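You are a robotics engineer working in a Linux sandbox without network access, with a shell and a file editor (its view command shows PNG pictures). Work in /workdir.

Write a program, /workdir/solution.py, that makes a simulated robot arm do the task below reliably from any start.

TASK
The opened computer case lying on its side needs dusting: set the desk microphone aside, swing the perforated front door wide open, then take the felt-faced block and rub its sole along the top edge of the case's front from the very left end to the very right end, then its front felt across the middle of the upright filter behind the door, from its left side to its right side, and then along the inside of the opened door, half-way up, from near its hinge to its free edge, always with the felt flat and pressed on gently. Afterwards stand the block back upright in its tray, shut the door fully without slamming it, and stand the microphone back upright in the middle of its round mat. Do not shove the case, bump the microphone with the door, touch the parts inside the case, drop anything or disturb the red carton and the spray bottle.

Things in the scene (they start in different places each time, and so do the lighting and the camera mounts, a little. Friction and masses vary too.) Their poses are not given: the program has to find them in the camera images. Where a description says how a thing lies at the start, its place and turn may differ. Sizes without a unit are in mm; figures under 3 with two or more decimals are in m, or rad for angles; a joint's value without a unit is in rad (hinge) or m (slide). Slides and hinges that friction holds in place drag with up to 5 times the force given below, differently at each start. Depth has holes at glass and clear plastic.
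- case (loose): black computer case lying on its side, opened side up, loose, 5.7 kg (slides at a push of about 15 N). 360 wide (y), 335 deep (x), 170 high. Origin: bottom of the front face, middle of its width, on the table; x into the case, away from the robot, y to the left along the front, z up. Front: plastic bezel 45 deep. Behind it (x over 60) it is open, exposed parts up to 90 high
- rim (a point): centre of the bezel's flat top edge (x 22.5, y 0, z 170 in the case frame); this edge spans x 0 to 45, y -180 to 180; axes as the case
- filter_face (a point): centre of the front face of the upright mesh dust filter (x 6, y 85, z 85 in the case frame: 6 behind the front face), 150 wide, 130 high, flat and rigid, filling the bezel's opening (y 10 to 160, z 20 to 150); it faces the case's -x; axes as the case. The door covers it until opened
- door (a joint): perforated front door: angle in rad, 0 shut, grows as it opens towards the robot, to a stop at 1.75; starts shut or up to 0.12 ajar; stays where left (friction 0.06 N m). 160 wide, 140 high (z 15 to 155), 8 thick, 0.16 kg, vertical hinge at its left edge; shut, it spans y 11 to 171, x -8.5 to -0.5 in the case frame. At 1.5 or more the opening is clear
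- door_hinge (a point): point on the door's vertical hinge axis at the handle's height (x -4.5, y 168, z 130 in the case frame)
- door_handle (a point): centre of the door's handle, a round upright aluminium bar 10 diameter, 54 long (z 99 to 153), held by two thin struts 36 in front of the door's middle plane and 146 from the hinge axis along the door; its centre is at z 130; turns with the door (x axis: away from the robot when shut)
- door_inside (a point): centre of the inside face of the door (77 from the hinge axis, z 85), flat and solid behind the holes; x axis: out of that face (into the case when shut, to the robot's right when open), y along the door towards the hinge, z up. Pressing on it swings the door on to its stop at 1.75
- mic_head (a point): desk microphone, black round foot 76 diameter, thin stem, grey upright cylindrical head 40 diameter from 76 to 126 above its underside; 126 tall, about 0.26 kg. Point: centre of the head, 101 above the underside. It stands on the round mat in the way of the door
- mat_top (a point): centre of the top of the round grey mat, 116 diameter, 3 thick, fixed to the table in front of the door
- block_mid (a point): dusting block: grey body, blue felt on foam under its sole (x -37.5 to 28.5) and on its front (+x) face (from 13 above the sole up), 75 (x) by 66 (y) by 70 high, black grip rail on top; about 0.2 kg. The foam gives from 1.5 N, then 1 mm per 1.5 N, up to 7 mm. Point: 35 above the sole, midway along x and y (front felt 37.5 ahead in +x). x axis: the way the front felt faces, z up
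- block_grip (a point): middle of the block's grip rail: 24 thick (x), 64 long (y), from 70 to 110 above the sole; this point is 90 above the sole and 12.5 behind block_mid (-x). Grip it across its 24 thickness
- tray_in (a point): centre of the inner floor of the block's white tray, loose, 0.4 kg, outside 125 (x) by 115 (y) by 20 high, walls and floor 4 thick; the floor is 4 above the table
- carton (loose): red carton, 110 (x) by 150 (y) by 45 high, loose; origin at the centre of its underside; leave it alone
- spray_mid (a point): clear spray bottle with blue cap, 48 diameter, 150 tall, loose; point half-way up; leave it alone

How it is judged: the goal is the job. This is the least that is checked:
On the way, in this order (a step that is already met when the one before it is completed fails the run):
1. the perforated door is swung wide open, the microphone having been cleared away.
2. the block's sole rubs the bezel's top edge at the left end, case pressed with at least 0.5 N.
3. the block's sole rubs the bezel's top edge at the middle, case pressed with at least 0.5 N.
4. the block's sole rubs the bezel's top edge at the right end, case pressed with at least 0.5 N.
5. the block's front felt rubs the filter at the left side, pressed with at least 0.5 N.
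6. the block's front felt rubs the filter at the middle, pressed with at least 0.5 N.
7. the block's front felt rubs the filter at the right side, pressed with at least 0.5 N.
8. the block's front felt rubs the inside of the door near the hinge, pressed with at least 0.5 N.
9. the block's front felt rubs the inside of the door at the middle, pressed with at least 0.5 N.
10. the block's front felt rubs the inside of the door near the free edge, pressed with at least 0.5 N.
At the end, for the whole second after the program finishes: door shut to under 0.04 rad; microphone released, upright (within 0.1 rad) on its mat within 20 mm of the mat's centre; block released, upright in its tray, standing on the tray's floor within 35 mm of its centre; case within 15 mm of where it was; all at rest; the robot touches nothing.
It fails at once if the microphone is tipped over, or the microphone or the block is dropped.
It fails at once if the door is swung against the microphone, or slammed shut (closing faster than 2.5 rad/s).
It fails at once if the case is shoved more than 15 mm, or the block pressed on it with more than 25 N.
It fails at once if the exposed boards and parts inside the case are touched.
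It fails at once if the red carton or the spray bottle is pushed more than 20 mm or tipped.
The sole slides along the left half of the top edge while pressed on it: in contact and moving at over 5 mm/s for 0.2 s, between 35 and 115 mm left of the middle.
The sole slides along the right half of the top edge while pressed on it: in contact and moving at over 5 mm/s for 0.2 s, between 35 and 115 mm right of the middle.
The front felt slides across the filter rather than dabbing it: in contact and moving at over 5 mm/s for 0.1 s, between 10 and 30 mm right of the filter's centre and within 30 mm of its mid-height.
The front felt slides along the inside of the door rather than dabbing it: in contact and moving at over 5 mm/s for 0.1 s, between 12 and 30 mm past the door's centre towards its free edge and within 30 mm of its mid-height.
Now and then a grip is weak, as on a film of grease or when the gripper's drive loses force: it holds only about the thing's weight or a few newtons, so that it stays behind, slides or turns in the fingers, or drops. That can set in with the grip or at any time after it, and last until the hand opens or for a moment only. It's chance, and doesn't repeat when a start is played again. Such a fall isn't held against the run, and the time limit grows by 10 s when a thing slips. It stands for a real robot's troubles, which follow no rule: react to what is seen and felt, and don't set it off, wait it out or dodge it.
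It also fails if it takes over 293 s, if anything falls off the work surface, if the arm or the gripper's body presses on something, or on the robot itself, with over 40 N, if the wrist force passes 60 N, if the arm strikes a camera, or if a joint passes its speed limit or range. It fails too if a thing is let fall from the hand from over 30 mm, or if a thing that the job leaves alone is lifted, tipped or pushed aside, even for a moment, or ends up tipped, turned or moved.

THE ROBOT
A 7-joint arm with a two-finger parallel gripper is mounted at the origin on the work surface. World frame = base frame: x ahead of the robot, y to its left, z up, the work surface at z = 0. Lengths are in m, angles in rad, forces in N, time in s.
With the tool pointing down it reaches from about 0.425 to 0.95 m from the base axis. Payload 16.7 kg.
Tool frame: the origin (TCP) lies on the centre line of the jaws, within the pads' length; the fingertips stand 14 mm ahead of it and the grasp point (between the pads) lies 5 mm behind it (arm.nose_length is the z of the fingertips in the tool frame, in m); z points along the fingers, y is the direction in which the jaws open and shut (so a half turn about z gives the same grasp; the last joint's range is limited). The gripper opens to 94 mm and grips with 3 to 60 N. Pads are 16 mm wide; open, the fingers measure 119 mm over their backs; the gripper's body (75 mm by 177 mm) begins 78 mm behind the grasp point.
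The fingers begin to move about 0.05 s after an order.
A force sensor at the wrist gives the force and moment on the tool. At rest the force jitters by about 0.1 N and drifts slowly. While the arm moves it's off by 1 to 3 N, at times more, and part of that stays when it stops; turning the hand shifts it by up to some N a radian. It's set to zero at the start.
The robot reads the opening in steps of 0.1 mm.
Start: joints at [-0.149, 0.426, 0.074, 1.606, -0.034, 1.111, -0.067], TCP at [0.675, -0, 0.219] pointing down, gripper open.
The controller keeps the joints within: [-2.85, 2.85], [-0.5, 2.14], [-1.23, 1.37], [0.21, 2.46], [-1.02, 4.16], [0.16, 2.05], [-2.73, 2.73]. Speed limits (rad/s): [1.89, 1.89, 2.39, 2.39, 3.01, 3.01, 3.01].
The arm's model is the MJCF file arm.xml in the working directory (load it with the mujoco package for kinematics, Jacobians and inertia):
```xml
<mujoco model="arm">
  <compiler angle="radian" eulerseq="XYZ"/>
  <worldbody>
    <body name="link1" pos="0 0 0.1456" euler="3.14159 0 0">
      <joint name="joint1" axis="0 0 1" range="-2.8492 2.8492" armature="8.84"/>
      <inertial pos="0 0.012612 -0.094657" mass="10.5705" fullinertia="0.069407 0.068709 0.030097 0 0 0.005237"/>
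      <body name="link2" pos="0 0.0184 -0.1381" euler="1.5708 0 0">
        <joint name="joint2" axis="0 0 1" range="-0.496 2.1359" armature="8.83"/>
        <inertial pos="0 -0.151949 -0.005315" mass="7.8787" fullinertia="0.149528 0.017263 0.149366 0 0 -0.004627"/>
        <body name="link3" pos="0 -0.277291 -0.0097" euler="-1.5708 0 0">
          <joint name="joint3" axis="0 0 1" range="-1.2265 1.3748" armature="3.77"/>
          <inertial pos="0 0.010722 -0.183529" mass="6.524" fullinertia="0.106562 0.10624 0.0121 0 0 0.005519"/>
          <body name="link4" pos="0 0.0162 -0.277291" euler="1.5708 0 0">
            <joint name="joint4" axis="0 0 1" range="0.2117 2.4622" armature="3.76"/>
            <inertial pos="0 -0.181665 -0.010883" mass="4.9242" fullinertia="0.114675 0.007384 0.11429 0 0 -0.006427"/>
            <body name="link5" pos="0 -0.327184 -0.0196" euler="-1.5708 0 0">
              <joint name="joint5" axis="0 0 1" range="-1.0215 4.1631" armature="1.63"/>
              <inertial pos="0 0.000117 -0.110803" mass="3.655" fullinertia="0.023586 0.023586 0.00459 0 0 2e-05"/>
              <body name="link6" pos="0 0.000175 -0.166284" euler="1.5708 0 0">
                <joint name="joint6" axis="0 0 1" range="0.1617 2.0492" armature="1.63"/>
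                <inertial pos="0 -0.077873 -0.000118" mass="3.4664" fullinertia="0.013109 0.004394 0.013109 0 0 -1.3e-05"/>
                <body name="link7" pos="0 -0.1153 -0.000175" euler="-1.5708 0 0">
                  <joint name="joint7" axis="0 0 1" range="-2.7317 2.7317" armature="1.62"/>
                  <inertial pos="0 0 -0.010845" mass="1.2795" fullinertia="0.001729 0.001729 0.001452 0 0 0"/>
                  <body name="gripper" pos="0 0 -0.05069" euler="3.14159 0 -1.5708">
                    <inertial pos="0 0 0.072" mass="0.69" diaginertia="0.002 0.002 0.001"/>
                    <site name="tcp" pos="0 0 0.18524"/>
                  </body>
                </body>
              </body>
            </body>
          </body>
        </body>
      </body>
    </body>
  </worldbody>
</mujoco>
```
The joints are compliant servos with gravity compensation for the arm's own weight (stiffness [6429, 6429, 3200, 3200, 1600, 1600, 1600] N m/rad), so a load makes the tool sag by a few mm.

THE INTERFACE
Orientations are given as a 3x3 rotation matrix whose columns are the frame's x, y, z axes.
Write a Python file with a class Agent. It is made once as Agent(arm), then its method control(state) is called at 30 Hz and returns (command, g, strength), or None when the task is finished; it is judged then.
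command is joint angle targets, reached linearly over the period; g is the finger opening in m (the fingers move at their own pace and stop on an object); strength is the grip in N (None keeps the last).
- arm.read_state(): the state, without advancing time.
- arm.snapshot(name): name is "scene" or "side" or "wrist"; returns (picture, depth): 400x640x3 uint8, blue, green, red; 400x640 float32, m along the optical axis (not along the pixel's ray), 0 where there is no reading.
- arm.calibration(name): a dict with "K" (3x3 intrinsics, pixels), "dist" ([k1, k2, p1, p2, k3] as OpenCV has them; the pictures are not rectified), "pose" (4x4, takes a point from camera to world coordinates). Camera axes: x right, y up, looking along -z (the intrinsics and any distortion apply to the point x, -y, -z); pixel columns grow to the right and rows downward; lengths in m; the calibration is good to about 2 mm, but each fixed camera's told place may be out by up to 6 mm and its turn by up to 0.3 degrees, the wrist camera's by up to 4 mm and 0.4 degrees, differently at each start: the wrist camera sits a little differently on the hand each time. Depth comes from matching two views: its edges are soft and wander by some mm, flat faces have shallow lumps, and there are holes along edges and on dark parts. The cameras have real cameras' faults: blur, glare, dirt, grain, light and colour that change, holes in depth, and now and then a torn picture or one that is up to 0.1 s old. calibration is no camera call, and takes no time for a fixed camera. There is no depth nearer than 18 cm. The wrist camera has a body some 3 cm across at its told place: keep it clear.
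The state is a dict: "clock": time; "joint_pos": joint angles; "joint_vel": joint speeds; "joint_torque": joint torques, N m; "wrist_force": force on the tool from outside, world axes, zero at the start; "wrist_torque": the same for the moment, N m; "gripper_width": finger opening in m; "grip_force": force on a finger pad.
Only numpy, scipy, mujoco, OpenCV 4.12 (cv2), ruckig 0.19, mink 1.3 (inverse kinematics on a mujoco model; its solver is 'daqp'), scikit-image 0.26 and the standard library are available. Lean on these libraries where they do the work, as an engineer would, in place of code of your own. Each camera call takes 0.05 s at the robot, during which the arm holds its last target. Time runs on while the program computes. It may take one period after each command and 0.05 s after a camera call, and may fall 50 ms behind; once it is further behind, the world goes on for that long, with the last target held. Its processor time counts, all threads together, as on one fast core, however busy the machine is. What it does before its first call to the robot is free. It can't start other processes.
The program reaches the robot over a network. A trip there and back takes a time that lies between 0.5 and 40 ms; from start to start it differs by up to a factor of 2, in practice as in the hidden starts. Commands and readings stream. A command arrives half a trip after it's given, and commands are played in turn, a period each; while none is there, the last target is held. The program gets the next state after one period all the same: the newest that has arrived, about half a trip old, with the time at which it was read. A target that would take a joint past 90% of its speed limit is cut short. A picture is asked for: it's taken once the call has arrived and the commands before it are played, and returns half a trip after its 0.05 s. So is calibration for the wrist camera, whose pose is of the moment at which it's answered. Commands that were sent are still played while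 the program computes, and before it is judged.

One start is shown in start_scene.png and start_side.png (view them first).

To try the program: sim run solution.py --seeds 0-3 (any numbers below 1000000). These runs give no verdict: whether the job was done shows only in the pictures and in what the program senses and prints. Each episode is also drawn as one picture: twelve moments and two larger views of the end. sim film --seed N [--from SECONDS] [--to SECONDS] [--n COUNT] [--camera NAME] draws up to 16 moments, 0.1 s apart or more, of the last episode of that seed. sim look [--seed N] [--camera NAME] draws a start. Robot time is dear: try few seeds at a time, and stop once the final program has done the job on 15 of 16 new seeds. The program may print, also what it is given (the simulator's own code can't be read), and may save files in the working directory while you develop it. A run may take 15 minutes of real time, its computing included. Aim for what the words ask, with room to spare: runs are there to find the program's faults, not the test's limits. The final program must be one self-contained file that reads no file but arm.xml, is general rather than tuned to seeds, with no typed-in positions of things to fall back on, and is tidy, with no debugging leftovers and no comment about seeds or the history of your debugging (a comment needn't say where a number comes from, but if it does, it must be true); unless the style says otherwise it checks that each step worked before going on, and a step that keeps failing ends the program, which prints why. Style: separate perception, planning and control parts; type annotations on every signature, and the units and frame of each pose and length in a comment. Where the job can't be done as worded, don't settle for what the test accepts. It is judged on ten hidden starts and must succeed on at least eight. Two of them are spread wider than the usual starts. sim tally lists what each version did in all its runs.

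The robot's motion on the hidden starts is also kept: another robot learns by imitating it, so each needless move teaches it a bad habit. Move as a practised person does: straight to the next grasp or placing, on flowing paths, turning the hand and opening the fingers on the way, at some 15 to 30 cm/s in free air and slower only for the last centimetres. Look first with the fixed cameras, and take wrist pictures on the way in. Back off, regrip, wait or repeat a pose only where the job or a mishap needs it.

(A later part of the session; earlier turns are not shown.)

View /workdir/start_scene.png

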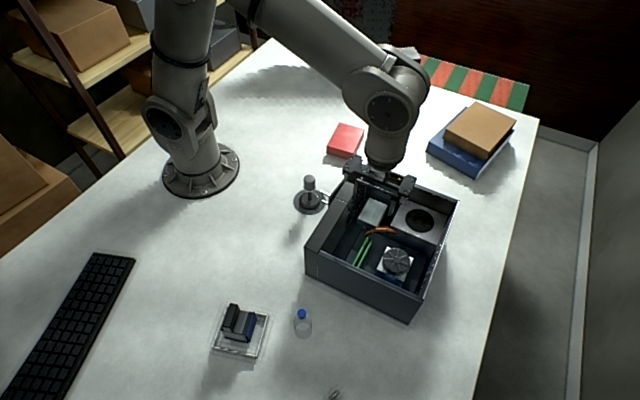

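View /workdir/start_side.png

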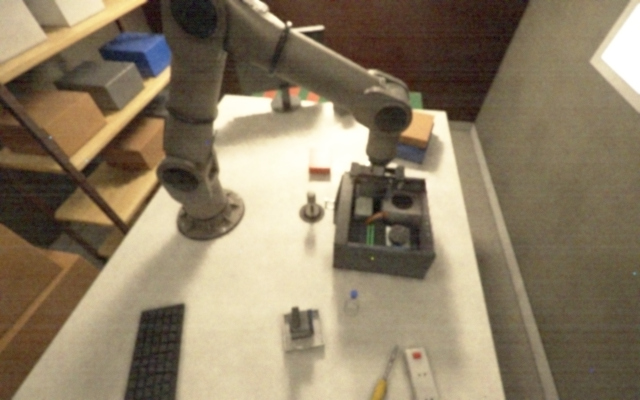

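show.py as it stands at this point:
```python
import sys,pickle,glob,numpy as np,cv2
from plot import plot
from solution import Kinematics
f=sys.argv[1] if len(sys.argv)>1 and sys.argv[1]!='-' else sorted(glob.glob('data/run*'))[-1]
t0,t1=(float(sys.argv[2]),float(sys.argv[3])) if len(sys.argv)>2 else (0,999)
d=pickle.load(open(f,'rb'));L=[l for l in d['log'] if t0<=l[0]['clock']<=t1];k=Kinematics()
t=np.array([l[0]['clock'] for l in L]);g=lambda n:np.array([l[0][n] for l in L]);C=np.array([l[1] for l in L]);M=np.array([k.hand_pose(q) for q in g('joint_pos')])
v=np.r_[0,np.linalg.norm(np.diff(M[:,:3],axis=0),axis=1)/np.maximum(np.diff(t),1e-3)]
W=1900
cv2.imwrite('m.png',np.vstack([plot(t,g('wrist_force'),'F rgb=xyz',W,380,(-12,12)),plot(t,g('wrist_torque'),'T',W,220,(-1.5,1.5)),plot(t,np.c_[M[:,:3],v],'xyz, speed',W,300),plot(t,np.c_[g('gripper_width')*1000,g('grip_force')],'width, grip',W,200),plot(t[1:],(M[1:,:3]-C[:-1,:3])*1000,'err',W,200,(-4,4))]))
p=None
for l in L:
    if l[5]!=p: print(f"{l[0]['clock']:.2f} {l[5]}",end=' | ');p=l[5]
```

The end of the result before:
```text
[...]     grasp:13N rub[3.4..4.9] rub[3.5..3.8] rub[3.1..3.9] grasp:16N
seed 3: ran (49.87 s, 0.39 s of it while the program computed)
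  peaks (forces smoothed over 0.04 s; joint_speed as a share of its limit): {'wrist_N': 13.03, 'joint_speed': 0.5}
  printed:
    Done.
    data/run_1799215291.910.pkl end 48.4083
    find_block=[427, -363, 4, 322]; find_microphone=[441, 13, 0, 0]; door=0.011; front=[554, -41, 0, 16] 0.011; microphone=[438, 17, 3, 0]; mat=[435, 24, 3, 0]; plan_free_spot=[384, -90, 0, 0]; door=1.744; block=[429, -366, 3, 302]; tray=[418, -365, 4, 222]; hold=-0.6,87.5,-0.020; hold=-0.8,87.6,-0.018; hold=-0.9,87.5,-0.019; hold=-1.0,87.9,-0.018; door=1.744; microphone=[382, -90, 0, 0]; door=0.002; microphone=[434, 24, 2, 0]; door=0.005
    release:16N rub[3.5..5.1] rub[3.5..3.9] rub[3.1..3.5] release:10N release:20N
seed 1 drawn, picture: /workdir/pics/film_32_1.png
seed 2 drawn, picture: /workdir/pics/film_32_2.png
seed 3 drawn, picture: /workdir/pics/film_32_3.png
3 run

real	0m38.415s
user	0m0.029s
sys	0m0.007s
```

```bash
cd /workdir; python show.py data/run_1799215294.781.pkl >/dev/null; sim film --seed 1 --from 19 --to 34 --n 16 --camera scene
```

View /workdir/m.png

```text
picture: /workdir/pics/part_0_1.png
```

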